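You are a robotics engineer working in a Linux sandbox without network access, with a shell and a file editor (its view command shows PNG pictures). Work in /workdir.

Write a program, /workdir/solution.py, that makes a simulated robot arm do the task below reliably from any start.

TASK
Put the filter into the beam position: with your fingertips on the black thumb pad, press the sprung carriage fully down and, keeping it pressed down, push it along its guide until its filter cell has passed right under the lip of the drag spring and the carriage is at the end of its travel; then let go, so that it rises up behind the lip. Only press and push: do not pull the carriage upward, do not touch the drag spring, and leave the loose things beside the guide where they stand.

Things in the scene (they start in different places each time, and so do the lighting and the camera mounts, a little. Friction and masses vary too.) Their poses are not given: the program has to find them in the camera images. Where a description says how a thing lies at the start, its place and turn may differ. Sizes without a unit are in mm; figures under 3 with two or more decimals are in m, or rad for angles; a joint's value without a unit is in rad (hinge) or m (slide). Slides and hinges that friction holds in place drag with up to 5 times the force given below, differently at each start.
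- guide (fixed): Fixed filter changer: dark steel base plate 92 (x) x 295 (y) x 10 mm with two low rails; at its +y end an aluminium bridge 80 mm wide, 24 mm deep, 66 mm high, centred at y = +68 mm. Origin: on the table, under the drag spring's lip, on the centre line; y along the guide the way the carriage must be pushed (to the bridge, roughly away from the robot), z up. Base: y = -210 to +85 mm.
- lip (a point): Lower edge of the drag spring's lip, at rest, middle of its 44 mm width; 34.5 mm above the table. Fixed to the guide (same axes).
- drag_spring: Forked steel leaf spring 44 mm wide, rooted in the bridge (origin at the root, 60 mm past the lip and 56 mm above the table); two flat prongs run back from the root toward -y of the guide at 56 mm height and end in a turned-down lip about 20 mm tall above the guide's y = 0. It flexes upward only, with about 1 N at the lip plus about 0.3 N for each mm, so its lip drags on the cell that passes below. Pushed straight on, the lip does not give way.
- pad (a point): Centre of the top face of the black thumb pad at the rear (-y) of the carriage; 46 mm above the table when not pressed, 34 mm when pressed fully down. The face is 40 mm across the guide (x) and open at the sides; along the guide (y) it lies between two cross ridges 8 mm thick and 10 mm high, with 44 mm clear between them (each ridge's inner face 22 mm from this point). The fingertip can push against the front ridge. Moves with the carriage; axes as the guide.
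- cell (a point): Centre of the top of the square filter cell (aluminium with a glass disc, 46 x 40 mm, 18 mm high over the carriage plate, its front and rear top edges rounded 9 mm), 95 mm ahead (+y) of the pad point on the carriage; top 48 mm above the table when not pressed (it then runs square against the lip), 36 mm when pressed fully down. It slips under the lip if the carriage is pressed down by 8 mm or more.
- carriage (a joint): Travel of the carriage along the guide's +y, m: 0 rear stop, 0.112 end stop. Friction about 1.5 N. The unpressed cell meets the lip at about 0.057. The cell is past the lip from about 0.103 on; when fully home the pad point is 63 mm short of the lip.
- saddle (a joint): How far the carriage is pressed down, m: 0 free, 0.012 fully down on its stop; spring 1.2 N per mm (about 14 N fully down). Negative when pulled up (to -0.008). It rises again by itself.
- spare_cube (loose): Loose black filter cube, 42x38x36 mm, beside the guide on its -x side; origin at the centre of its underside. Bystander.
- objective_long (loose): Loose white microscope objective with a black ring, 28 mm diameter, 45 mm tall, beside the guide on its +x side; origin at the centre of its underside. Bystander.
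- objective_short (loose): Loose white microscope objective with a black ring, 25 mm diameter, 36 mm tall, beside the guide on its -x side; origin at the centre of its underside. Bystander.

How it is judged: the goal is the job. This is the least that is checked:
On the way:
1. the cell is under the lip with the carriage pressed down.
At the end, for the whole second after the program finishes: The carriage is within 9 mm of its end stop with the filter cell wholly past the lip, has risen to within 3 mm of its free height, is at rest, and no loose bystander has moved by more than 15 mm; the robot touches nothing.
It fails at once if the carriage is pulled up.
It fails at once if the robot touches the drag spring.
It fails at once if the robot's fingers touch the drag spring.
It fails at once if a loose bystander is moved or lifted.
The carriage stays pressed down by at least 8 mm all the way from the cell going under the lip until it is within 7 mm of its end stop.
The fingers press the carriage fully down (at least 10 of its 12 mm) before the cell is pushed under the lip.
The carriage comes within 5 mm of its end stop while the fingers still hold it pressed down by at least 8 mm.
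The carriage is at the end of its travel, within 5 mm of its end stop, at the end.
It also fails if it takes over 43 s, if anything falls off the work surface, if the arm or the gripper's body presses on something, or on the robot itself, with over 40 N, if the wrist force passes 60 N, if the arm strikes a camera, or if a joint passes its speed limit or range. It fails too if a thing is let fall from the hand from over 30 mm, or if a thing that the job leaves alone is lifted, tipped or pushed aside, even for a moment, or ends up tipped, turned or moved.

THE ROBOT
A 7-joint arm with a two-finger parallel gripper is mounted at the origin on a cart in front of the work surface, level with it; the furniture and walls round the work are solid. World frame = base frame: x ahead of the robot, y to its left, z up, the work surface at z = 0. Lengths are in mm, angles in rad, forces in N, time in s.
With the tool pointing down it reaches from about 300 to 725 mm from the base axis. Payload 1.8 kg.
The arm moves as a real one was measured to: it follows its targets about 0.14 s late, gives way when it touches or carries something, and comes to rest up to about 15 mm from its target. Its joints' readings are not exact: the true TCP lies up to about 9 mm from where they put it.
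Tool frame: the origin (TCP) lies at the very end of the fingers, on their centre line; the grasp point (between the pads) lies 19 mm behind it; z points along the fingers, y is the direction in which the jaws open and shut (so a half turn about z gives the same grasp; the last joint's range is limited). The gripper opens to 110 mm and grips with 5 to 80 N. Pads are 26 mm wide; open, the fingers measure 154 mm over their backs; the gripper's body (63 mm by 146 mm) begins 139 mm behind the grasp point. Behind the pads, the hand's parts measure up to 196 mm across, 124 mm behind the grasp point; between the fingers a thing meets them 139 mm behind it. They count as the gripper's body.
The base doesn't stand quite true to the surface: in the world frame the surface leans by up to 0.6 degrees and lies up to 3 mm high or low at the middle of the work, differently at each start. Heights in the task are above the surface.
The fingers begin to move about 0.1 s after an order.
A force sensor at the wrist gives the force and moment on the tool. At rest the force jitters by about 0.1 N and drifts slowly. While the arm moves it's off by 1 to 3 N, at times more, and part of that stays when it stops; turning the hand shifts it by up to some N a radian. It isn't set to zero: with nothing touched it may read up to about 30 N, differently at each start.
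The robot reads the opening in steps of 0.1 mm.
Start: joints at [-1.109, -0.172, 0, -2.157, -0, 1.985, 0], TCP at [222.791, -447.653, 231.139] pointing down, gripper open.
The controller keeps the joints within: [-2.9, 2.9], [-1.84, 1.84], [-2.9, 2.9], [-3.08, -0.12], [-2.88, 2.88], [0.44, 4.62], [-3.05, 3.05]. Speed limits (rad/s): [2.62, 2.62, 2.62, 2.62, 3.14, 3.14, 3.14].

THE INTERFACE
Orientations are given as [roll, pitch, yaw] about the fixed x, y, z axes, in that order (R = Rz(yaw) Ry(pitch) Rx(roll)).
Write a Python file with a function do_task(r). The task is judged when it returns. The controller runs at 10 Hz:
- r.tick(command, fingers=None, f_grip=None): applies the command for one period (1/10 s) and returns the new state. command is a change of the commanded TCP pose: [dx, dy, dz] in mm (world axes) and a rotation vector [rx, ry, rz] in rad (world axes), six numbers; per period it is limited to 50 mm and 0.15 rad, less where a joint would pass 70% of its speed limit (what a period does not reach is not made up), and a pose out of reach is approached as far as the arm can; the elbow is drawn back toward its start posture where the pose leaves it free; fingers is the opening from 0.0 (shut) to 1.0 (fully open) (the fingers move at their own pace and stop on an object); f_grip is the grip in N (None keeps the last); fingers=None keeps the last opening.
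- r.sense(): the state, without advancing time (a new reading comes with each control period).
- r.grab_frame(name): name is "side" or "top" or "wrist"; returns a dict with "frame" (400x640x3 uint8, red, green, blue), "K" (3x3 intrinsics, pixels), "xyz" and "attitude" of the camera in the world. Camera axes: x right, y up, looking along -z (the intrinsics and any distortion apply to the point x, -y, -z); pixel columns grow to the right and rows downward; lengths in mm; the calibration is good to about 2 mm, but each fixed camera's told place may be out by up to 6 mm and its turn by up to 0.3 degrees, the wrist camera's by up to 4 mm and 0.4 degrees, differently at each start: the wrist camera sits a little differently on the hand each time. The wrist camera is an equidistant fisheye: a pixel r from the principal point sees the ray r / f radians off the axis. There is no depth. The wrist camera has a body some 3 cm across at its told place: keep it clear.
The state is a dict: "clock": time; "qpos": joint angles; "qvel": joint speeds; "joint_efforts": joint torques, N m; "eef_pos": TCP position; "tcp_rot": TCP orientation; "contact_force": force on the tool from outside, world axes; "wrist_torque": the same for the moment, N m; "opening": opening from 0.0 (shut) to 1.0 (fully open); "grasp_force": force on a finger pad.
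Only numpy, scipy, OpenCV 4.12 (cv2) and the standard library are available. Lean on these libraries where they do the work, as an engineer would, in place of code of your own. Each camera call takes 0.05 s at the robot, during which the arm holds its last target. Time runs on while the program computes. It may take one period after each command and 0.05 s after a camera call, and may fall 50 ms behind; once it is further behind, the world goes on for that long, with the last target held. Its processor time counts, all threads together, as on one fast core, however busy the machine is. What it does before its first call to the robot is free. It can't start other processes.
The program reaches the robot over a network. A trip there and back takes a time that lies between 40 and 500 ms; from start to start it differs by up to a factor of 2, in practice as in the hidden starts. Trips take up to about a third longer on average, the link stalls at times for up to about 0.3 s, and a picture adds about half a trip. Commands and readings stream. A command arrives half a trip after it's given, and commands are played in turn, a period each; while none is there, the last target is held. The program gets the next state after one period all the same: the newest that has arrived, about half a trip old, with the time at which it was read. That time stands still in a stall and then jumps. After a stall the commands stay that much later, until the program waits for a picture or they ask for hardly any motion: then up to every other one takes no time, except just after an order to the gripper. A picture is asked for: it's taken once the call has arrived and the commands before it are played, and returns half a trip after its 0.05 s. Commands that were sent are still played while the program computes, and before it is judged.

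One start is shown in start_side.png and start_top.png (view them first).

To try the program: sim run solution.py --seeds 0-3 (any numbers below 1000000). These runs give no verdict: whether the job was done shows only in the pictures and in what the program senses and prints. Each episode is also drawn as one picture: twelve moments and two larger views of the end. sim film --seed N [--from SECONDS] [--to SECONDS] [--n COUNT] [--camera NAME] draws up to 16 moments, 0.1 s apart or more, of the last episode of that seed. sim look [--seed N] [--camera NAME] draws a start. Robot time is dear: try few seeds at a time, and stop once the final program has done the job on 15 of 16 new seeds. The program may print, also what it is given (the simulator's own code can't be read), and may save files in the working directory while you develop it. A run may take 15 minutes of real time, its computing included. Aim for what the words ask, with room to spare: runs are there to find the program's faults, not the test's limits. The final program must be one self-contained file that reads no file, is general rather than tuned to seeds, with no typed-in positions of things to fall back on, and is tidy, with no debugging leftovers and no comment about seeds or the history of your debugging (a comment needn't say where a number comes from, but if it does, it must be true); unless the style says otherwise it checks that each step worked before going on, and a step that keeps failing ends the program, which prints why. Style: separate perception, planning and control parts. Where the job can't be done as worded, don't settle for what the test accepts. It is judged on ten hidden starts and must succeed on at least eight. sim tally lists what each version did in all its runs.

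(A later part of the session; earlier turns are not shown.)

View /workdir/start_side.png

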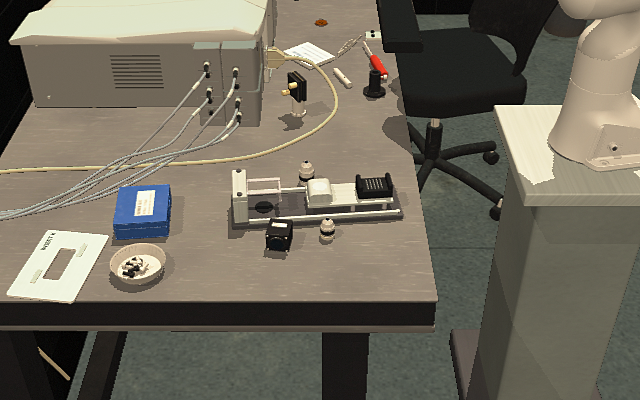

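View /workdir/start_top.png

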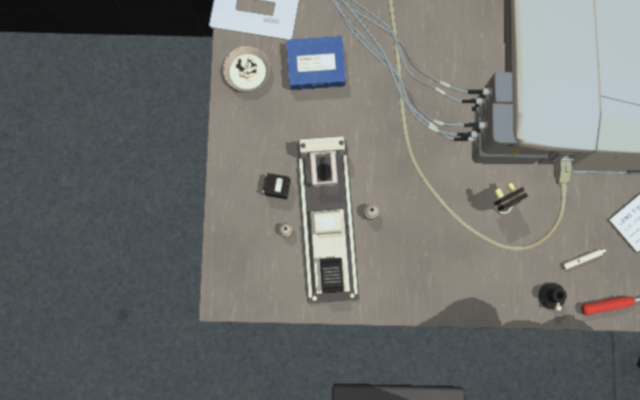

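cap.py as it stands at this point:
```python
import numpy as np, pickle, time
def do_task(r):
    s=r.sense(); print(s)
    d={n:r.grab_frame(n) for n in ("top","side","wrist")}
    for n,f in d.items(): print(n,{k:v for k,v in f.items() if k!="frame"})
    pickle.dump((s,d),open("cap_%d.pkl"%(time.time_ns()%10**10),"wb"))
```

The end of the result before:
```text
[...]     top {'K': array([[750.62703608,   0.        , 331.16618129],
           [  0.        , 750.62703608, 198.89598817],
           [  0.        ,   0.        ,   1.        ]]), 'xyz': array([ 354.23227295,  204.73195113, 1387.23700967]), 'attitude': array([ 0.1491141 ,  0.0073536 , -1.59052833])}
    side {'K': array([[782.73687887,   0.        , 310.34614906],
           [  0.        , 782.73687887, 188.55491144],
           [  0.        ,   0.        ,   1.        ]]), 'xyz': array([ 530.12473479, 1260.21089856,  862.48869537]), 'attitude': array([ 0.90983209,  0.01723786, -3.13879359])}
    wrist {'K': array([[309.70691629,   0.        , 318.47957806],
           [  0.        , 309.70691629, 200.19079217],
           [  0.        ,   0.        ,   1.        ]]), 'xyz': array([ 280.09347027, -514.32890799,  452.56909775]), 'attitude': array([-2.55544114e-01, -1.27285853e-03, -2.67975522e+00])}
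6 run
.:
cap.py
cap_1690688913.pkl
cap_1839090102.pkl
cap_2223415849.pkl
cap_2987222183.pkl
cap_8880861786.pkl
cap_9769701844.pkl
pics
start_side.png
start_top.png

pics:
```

```bash
cd /workdir; python3 - <<'E'
import pickle,glob,cv2,numpy as np,os
fs=sorted(glob.glob('cap_*.pkl'),key=os.path.getmtime)
D=[pickle.load(open(f,'rb'))[1] for f in fs]
for n in('top','side'):
    im=[d[n]['frame'][...,::-1] for d in D]
    cv2.imwrite(f'pics/{n}.png',np.vstack([np.hstack(im[i:i+2]) for i in(0,2,4)]))
cv2.imwrite('pics/w.png',D[0]['wrist']['frame'][...,::-1])
E
```

View /workdir/pics/top.png

View /workdir/pics/side.png

View /workdir/pics/w.png

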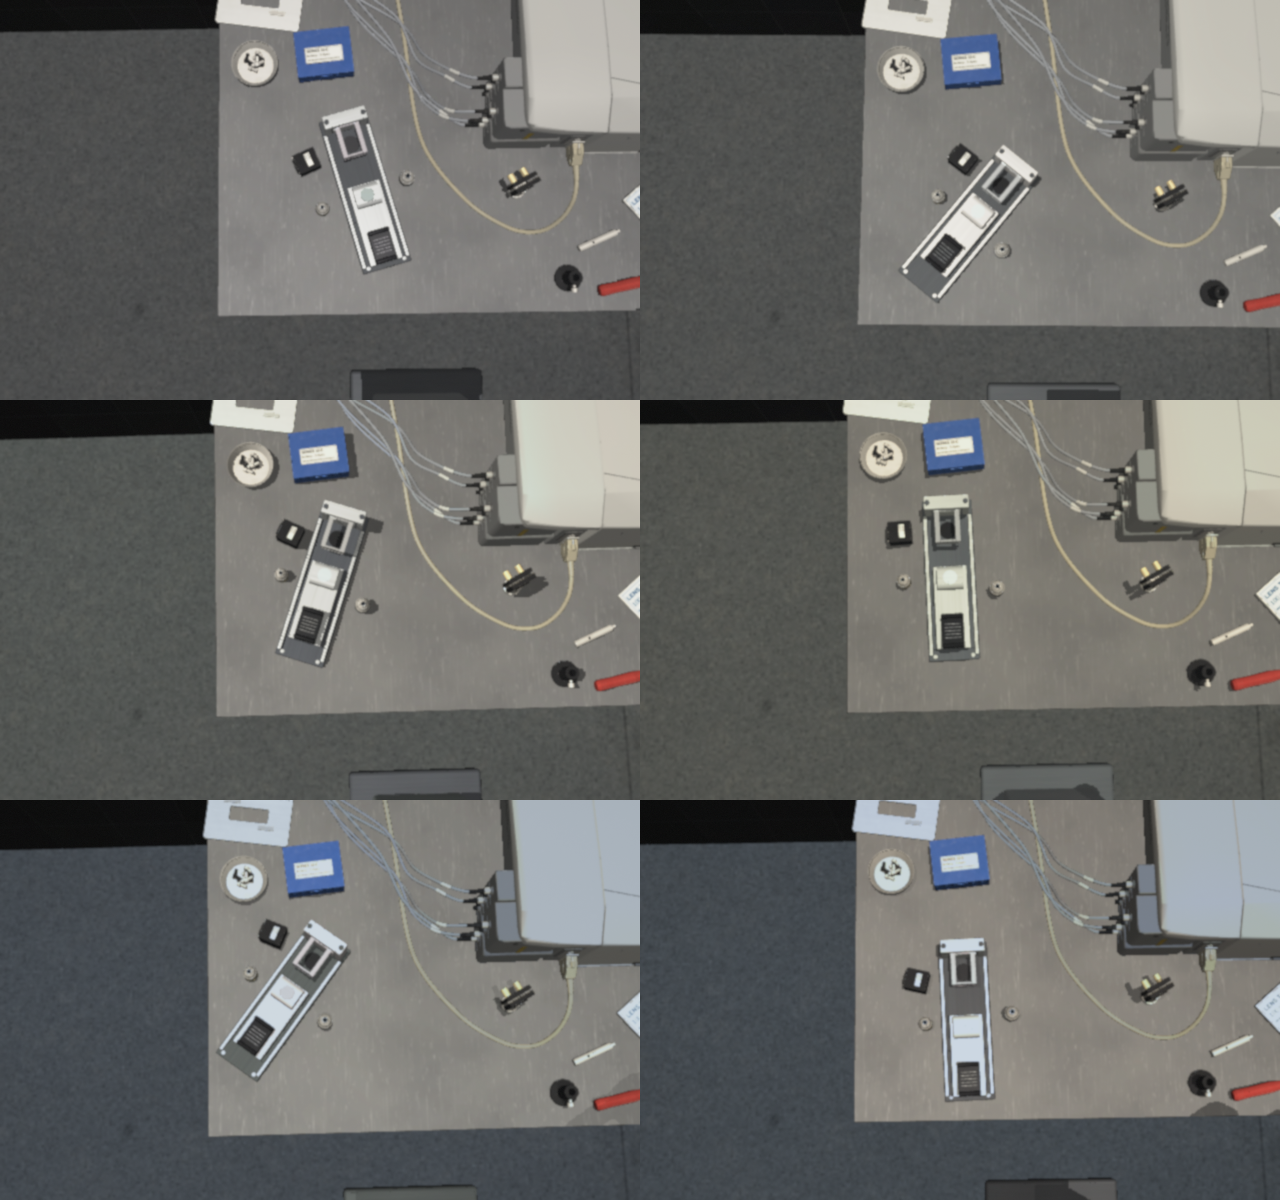

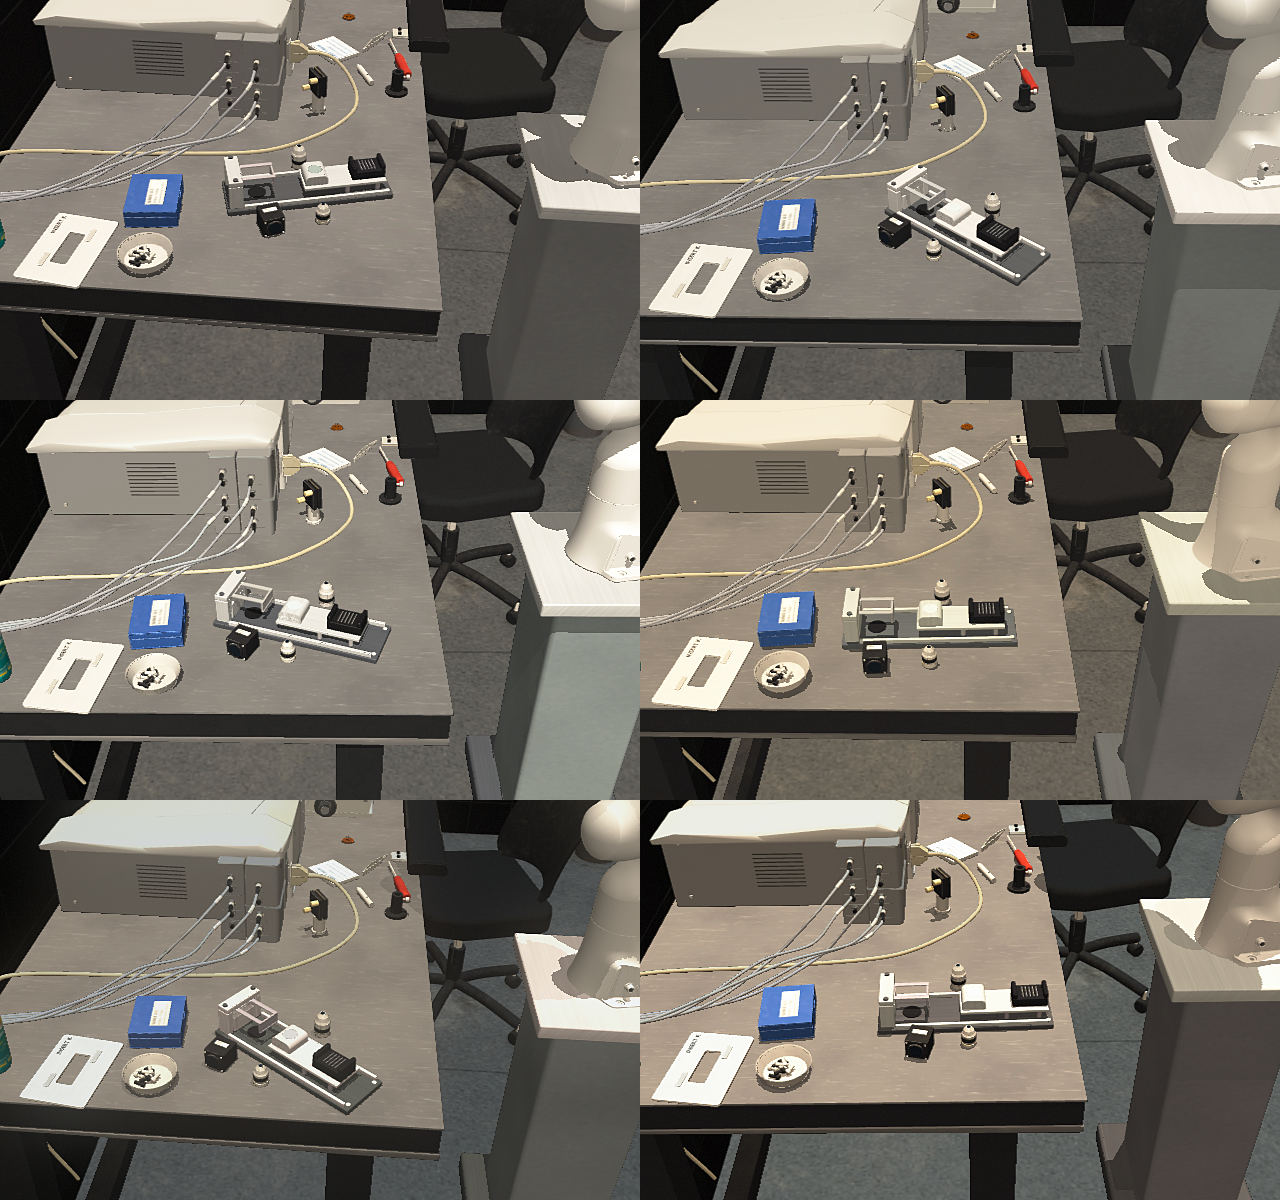

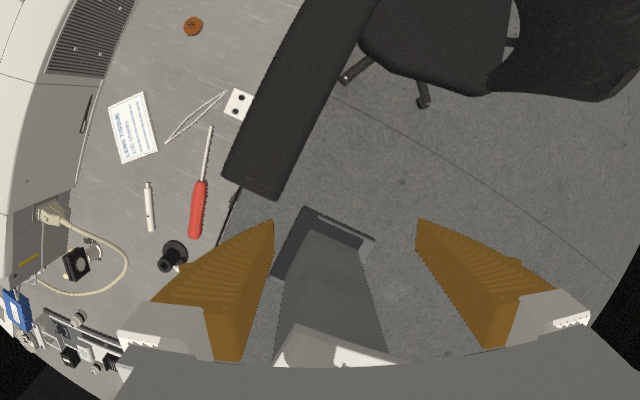

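```bash
cd /workdir; mkdir -p dev; python3 - <<'E'
import pickle,glob,cv2,numpy as np,os
from scipy.spatial.transform import Rotation as Ro
fs=sorted(glob.glob('cap_*.pkl'),key=os.path.getmtime)
for i,f in enumerate(fs): os.rename(f,f'dev/start{i}.pkl')
D=[pickle.load(open(f'dev/start{i}.pkl','rb'))[1] for i in range(6)]
def proj(f,P):
    c=(P-f['xyz'])@Ro.from_euler('xyz',f['attitude']).as_matrix()*[1,-1,-1]
    return (c/c[...,2:])@f['K'].T
X,Y=np.meshgrid(np.arange(800,250,-.6),np.arange(450,0,-.6),indexing='ij')
uv=proj(D[3]['top'],np.dstack([X,Y,X*0+20])).astype('f4')
a=cv2.remap(D[3]['top']['frame'],uv[...,0],uv[...,1],cv2.INTER_CUBIC)
b=cv2.resize(D[3]['side']['frame'][160:290,190:390],None,fx=4,fy=4,interpolation=cv2.INTER_CUBIC)
o=np.zeros((a.shape[0],a.shape[1]+800,3),'u1');o[:,:a.shape[1]]=a;o[:520,a.shape[1]:]=b
cv2.imwrite('pics/z.png',o[...,::-1])
E
```

View /workdir/pics/z.png

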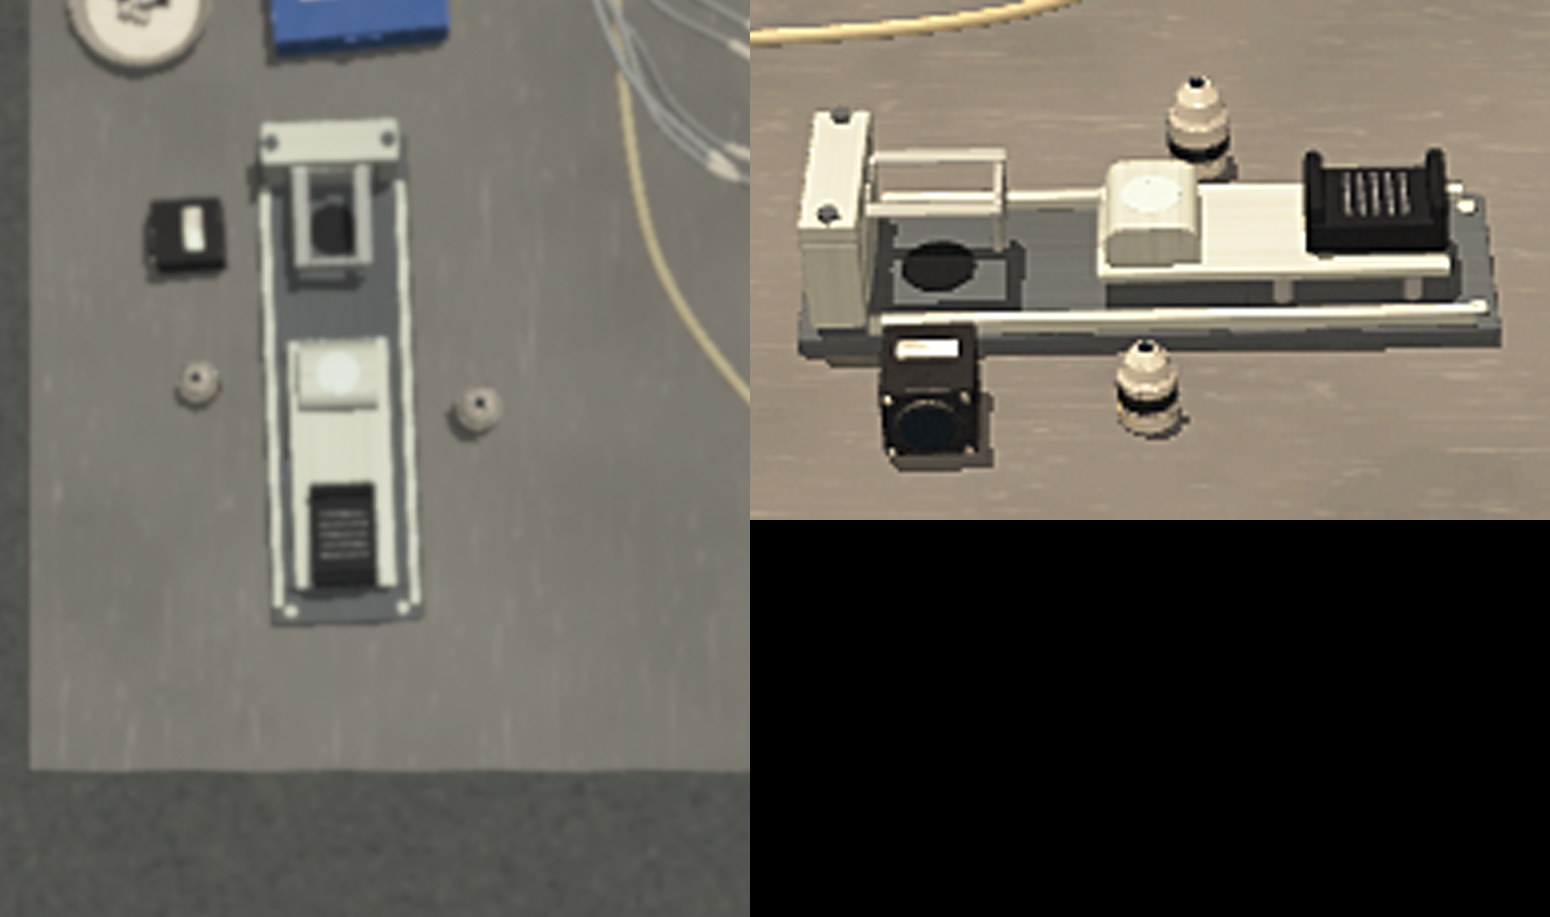

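```bash
cd /workdir; cat > dev/per.py <<'E'
import cv2, numpy as np
from scipy.spatial.transform import Rotation
cv2.setNumThreads(1)
class View:
    def __init__(s, shot, fisheye):
        s.rgb=shot["frame"]; s.grey=cv2.cvtColor(s.rgb,cv2.COLOR_RGB2GRAY).astype(np.float32)
        s.K=np.asarray(shot["K"]); s.xyz=np.asarray(shot["xyz"],float); s.R=Rotation.from_euler("xyz",shot["attitude"]).as_matrix(); s.fisheye=fisheye
    def project(s,P):
        c=(P-s.xyz)@s.R*[1,-1,-1]
        if s.fisheye:
            rho=np.maximum(np.hypot(c[...,0],c[...,1]),1e-9); k=np.arctan2(rho,c[...,2])/rho
        else: k=1/c[...,2]
        return c[...,:2]*k[...,None]*np.diag(s.K)[:2]+s.K[:2,2]
def coarse(v):
    res=3.
    xs=np.arange(150,900,res); ys=np.arange(-350,650,res)
    X,Y=np.meshgrid(xs,ys)
    uv=v.project(np.dstack([X,Y,X*0+30])).astype('f4')
    im=cv2.remap(v.grey,uv[...,0],uv[...,1],cv2.INTER_LINEAR,borderMode=cv2.BORDER_REPLICATE)
    g=np.arange(-40,41)*res; U,V=np.meshgrid(g,g)
    best=(-1,)
    for h in np.radians(np.arange(-88,89,4)):
        a=U*np.cos(h)+V*np.sin(h)+55; c=np.abs(U*np.sin(h)-V*np.cos(h))
        t=np.full(U.shape,.3,'f4')
        t[(c<30)&(a>-30)&(a<115)]=1; t[(c>38)&(c<44)]=1; t[(c<20)&(abs(a)<30)]=0
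        m=((c<50)&(a>-36)&(a<135)).astype('f4')
        s=np.nan_to_num(cv2.matchTemplate(im,t,cv2.TM_CCOEFF_NORMED,mask=m),posinf=0,neginf=0)
        _,mx,_,(i,j)=cv2.minMaxLoc(s)
        if mx>best[0]: best=(mx,xs[i+40]-55*np.cos(h),ys[j+40]-55*np.sin(h),h)
    return best
E
cat > dev/t.py <<'E'
from per import *
import pickle,time
for i in range(6):
    d=pickle.load(open(f'start{i}.pkl','rb'))[1];t=time.time();print(np.round(coarse(View(d['top'],False)),3),time.time()-t)
E
cd dev; python3 t.py
```

```text
[8.75000e-01 4.63131e+02 1.23840e+02 2.79000e-01] 2.3980870246887207
[  0.902 470.868 276.353  -0.698] 2.3402605056762695
[ 8.41000e-01  5.06317e+02  2.56811e+02 -3.49000e-01] 2.338348627090454
[  0.852 479.    244.      0.   ] 2.3509247303009033
[  0.827 510.504 339.328  -0.628] 2.372335433959961
[  0.859 416.    220.      0.   ] 2.3459208011627197
```

```bash
cd /workdir; (cat dev/per.py; cat <<'E'
import pickle
def do_task(r):
    s=r.sense(); top=r.grab_frame("top"); side=r.grab_frame("side")
    sc,x,y,h=coarse(View(top,False))
    cmd=s["eef_pos"].copy(); Rc=Rotation.from_euler("xyz",s["tcp_rot"]); log=[]; shots=[]
    def move(p,yaw,T,hold=8):
        nonlocal cmd,Rc
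        Rt=Rotation.from_euler("xyz",[np.pi,0,yaw]); dr=(Rt*Rc.inv()).as_rotvec(); dp=np.array(p)-cmd
        n=int(T*10); u=(1-np.cos(np.linspace(0,np.pi,n+1)))/2
        for k in list(np.diff(u))+[0]*hold:
            cmd=cmd+dp*k
            s=r.tick(np.r_[dp*k,dr*k],fingers=0.,f_grip=40); log.append((cmd.copy(),s))
        Rc=Rt
        shots.append((r.grab_frame("wrist"),r.sense()))
        print(np.round(cmd,1),np.round(r.sense()["eef_pos"]-cmd,1),np.round((Rotation.from_euler("xyz",r.sense()["tcp_rot"])*Rt.inv()).as_rotvec(),4),r.sense()["contact_force"].round(1),r.sense()["clock"])
    d=np.array([np.cos(h),np.sin(h),0]); p=np.array([x,y,0])
    move(p+[0,0,230],h,4)
    move(p-50*d+[0,0,110],h,1.5)
    move(p+[0,0,110],h,1)
    move(p+[0,0,80],h,1)
    pickle.dump((top,side,(x,y,h),shots,log),open("dev/hover_%d.pkl"%x,"wb"))
E
) > cap.py; sim run cap.py --seeds 0-2; ls dev pics
```

```text
seed 0: ran (14.61 s, 1.27 s of it while the program computed)
  peaks (forces smoothed over 0.04 s; joint_speed as a share of its limit): {'wrist_N': 0.7, 'joint_speed': 0.19}
  printed:
    [470.9 276.4 230. ] [-3.1 -0.7 -2.7] [0.0151 0.0003 0.0099] [ 1.9  4.6 -7.6] 6.675
    [432.6 308.5 110. ] [-0.9  0.2 -0.4] [0.0075 0.0154 0.008 ] [ 1.7  4.4 -7.5] 9.1917
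    [470.9 276.4 110. ] [-5.2 -1.8 -1.5] [ 0.0068  0.0065 -0.0178] [ 1.6  4.9 -8.1] 11.2167
    [470.9 276.4  80. ] [-1.1  0.6 -0. ] [ 0.004   0.0114 -0.0181] [ 2.2  4.6 -7.5] 13.2583
seed 1: ran (14.45 s, 1.32 s of it while the program computed)
  peaks (forces smoothed over 0.04 s; joint_speed as a share of its limit): {'wrist_N': 0.73, 'joint_speed': 0.19}
  printed:
    [479. 244. 230.] [-3.4 -0.4 -2.8] [0.015  0.0004 0.0101] [ 0.9 -3.5 -2. ] 6.6333
    [429. 244. 110.] [-1.2  0.9  0.6] [0.0106 0.0147 0.0083] [ 0.7 -3.4 -1.8] 9.125
    [479. 244. 110.] [-2.6  0.5 -2.6] [ 0.0134 -0.0018 -0.0159] [ 1.1 -3.6 -1.9] 11.1167
    [479. 244.  80.] [-1.8  1.  -0.2] [ 0.0066  0.0124 -0.0163] [ 0.9 -3.5 -1.6] 13.1083
seed 2: ran (14.07 s, 0.95 s of it while the program computed)
  peaks (forces smoothed over 0.04 s; joint_speed as a share of its limit): {'wrist_N': 0.71, 'joint_speed': 0.19}
  printed:
    [506.3 256.8 230. ] [-2.4 -0.3 -3.6] [ 0.0144 -0.0013  0.0085] [-0.2 -1.5 -6.4] 6.225
    [459.3 273.9 110. ] [-0.9  0.5 -0.4] [0.0083 0.0147 0.0083] [-0.3 -1.7 -6.6] 8.6917
    [506.3 256.8 110. ] [-2.7  0.2 -2.4] [ 0.0122 -0.0024 -0.0179] [-0.1 -1.8 -6.6] 10.7667
    [506.3 256.8  80. ] [-1.8 -0.  -0.6] [ 0.0032  0.0104 -0.0171] [-0.2 -1.7 -6.6] 12.7333
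seed 0 drawn, picture: /workdir/pics/film_9_0.png
seed 1 drawn, picture: /workdir/pics/film_9_1.png
seed 2 drawn, picture: /workdir/pics/film_9_2.png
3 run
dev:
hover_470.pkl
hover_479.pkl
hover_506.pkl
per.py
start0.pkl
start1.pkl
start2.pkl
start3.pkl
start4.pkl
start5.pkl
t.py

pics:
film_9_0.png
film_9_1.png
film_9_2.png
side.png
top.png
w.png
z.png
```

```bash
cd /workdir/dev; python3 - <<'E'
import pickle,cv2,numpy as np
rows=[]
for n in (470,479,506):
    top,side,p,shots,log=pickle.load(open(f'hover_{n}.pkl','rb'))
    rows.append(np.vstack([s[0]['frame'] for s in shots]))
cv2.imwrite('../pics/w.png',np.hstack(rows)[...,::-1])
cv2.imwrite('../pics/z.png',np.hstack([cv2.resize(shots[i][0]['frame'][20:330,240:460,::-1],None,fx=4,fy=4,interpolation=cv2.INTER_CUBIC) for i in (1,3)]))
E
```

View /workdir/pics/w.png

View /workdir/pics/z.png

View /workdir/pics/film_9_0.png

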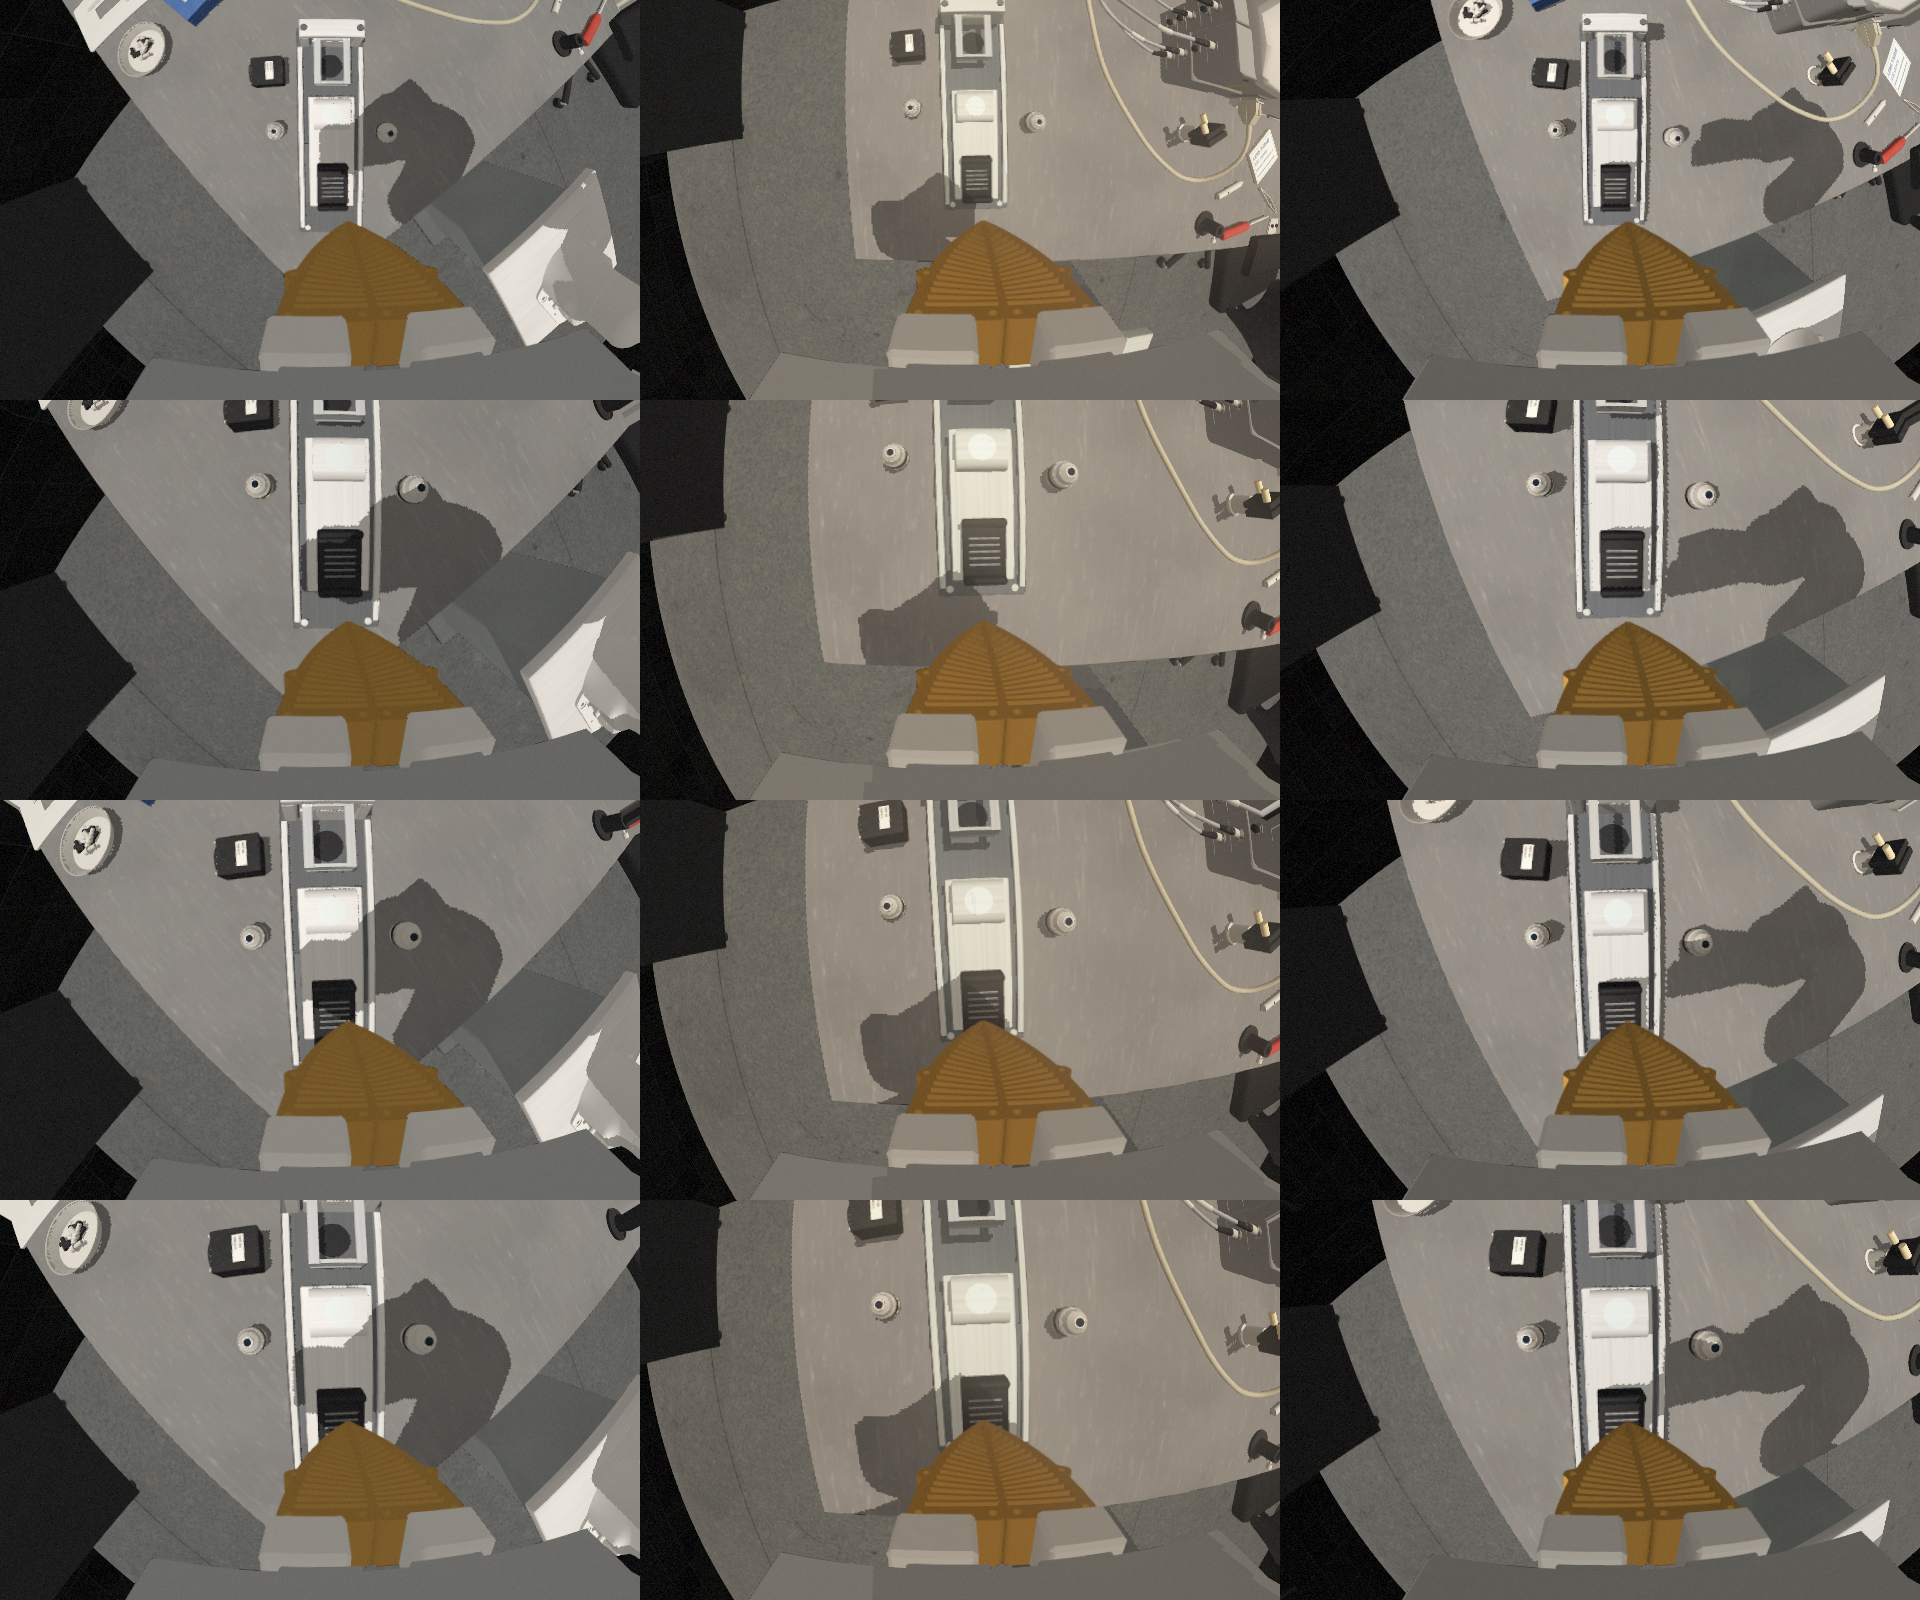

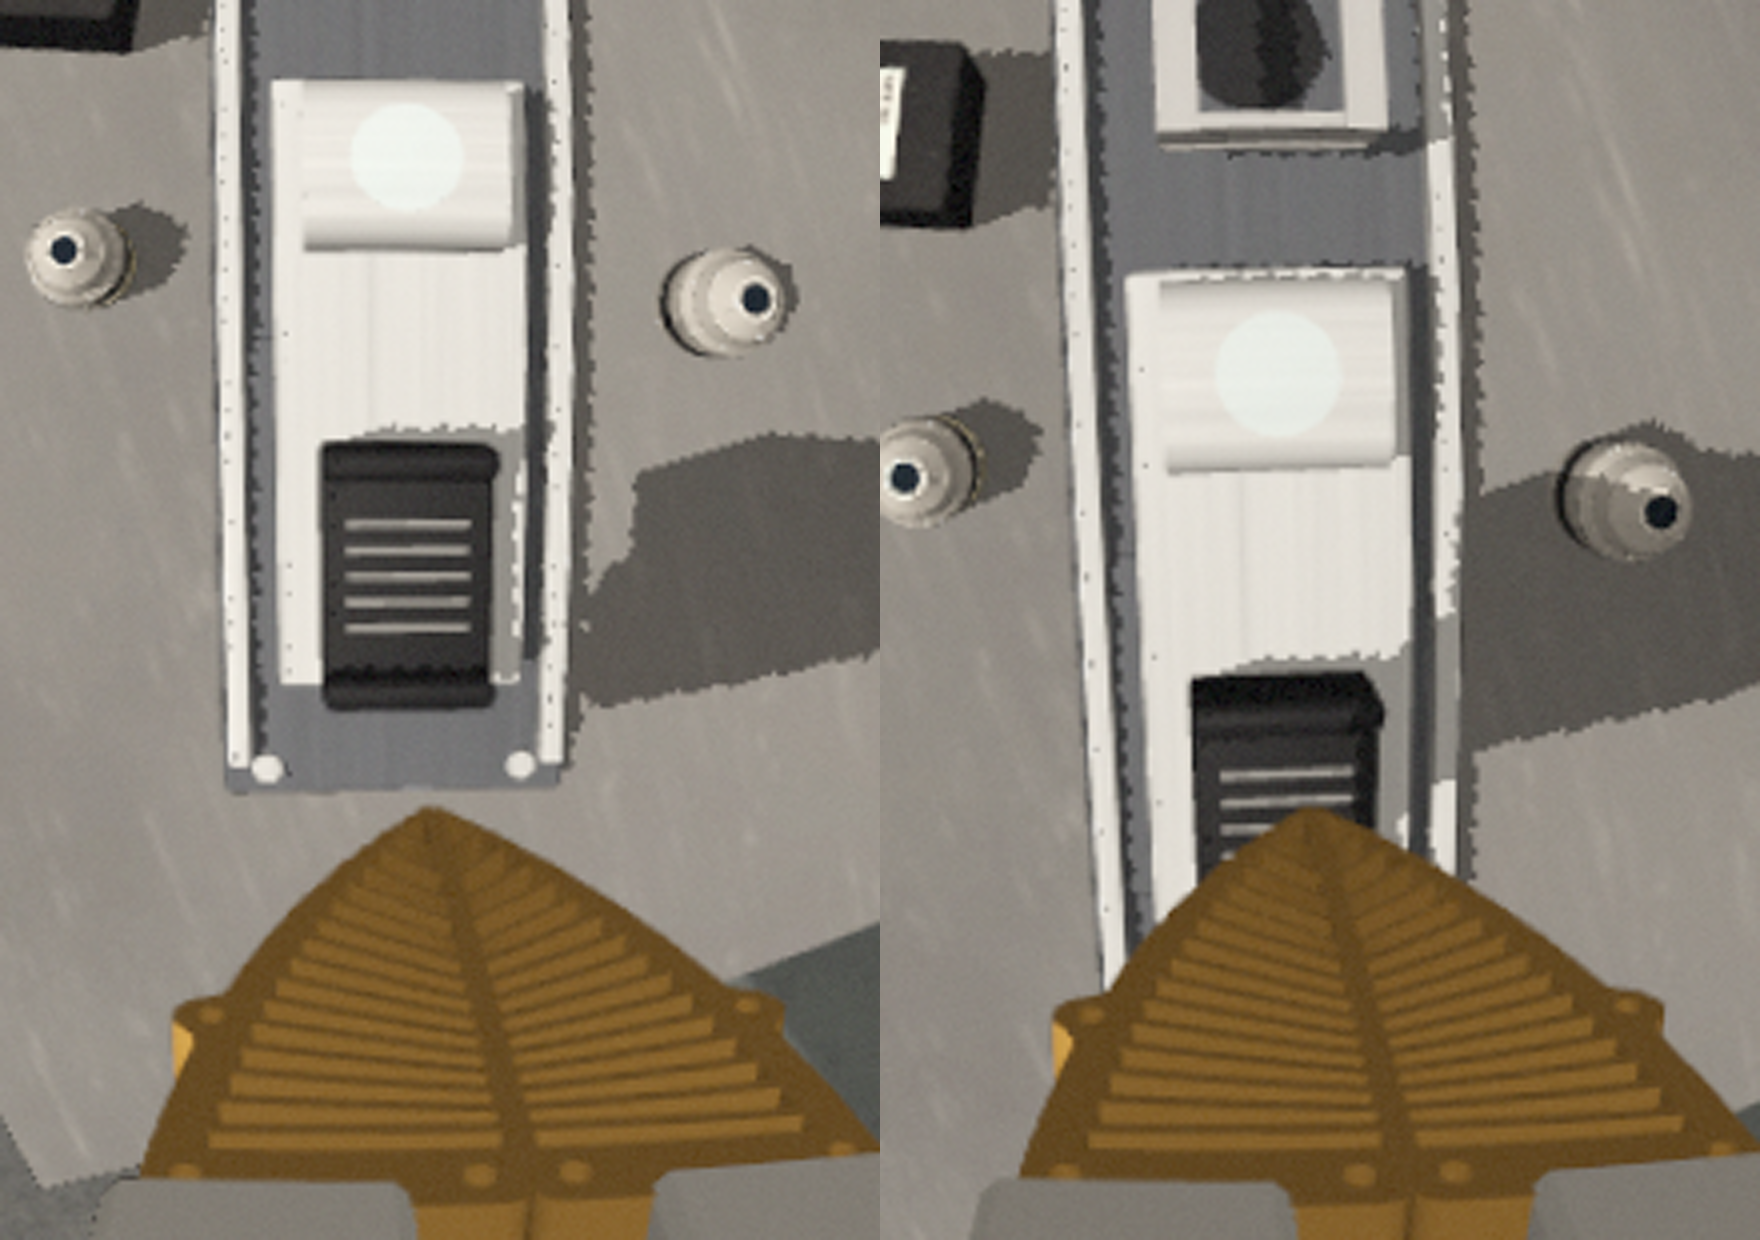

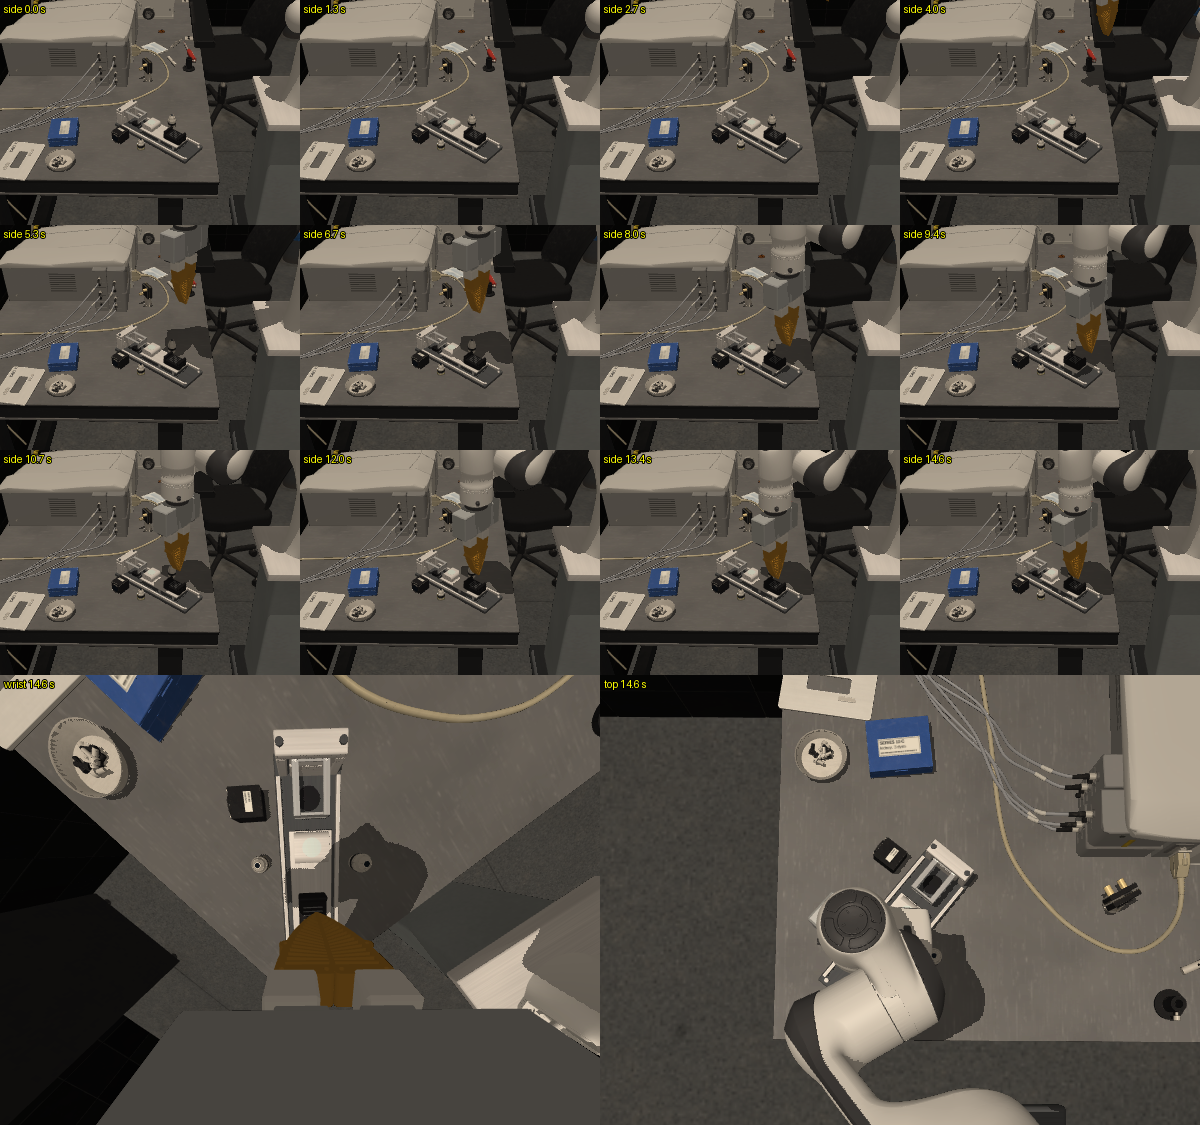

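```bash
cd /workdir/dev; cat > t2.py <<'E'
from per import *
import pickle
for n in (470,479,506):
    top,side,p,shots,log=pickle.load(open(f'hover_{n}.pkl','rb'))
    for f,s in shots[1:]:
        v=View(f,True); hsv=cv2.cvtColor(v.rgb,cv2.COLOR_RGB2HSV)
        m=cv2.inRange(hsv,(8,120,40),(28,255,255)); m[:200]=0; m[:,:300]=0;m[:,400:]=0
        ys,xs=np.nonzero(m); y0=ys.min(); u=xs[ys<=y0+2].mean()
        a=(np.array([u,y0-.5])-v.K[:2,2])/v.K[0,0]; th=np.linalg.norm(a); ray=v.R@(np.r_[a/th*np.sin(th),np.cos(th)]*[1,-1,-1])
        Rt=Rotation.from_euler('xyz',s['tcp_rot']).as_matrix(); o=(v.xyz-s['eef_pos'])@Rt; d=ray@Rt
        print(n,u,y0,o.round(1),(o-d*o[2]/d[2]).round(1), s['opening'])
top,side,(x,y,h),shots,log=pickle.load(open('hover_506.pkl','rb'))
out=[]
for k,z in ((0,56),(0,16),(1,16),(1,30),(1,46)):
    v=View(shots[k][0],True)
    A,C=np.meshgrid(np.arange(260,-70,-.25),np.arange(-60,60,.25),indexing='ij')
    P=np.dstack([x+A*np.cos(h)+C*np.sin(h),y+A*np.sin(h)-C*np.cos(h),A*0+z]); uv=v.project(P).astype('f4')
    im=cv2.remap(v.rgb,uv[...,0],uv[...,1],cv2.INTER_CUBIC); im[40::40,::8]=(255,0,0); im[::8,::40]=(255,0,0); out.append(im[:,20:-20])
cv2.imwrite('../pics/z.png',np.hstack(out)[...,::-1])
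E
python3 t2.py
```

View /workdir/pics/z.png

```text
470 348.38709677419354 222 [  85.4  -21.6 -221.3] [10.7  1.3  0. ] 0.004199095022624434
470 348.57142857142856 221 [  85.3  -21.6 -221.3] [11.5  1.4  0. ] 0.004199095022624434
470 348.3703703703704 221 [  85.4  -21.6 -221.3] [11.6  1.3  0. ] 0.004199095022624434
479 343.38709677419354 221 [  85.4  -21.6 -221.2] [11.6 -2.5  0. ] 0.004199095022624434
479 343.25 220 [  85.4  -21.6 -221.3] [12.4 -2.7  0. ] 0.004199095022624434
479 343.4193548387097 221 [  85.4  -21.6 -221.3] [11.6 -2.5  0. ] 0.004199095022624434
506 347.9130434782609 222 [  85.4  -21.6 -221.3] [10.8  0.9  0. ] 0.004199095022624434
506 347.89285714285717 222 [  85.4  -21.6 -221.3] [10.8  0.9  0. ] 0.004199095022624434
506 347.79411764705884 222 [  85.4  -21.6 -221.3] [10.8  0.8  0. ] 0.004199095022624434
```

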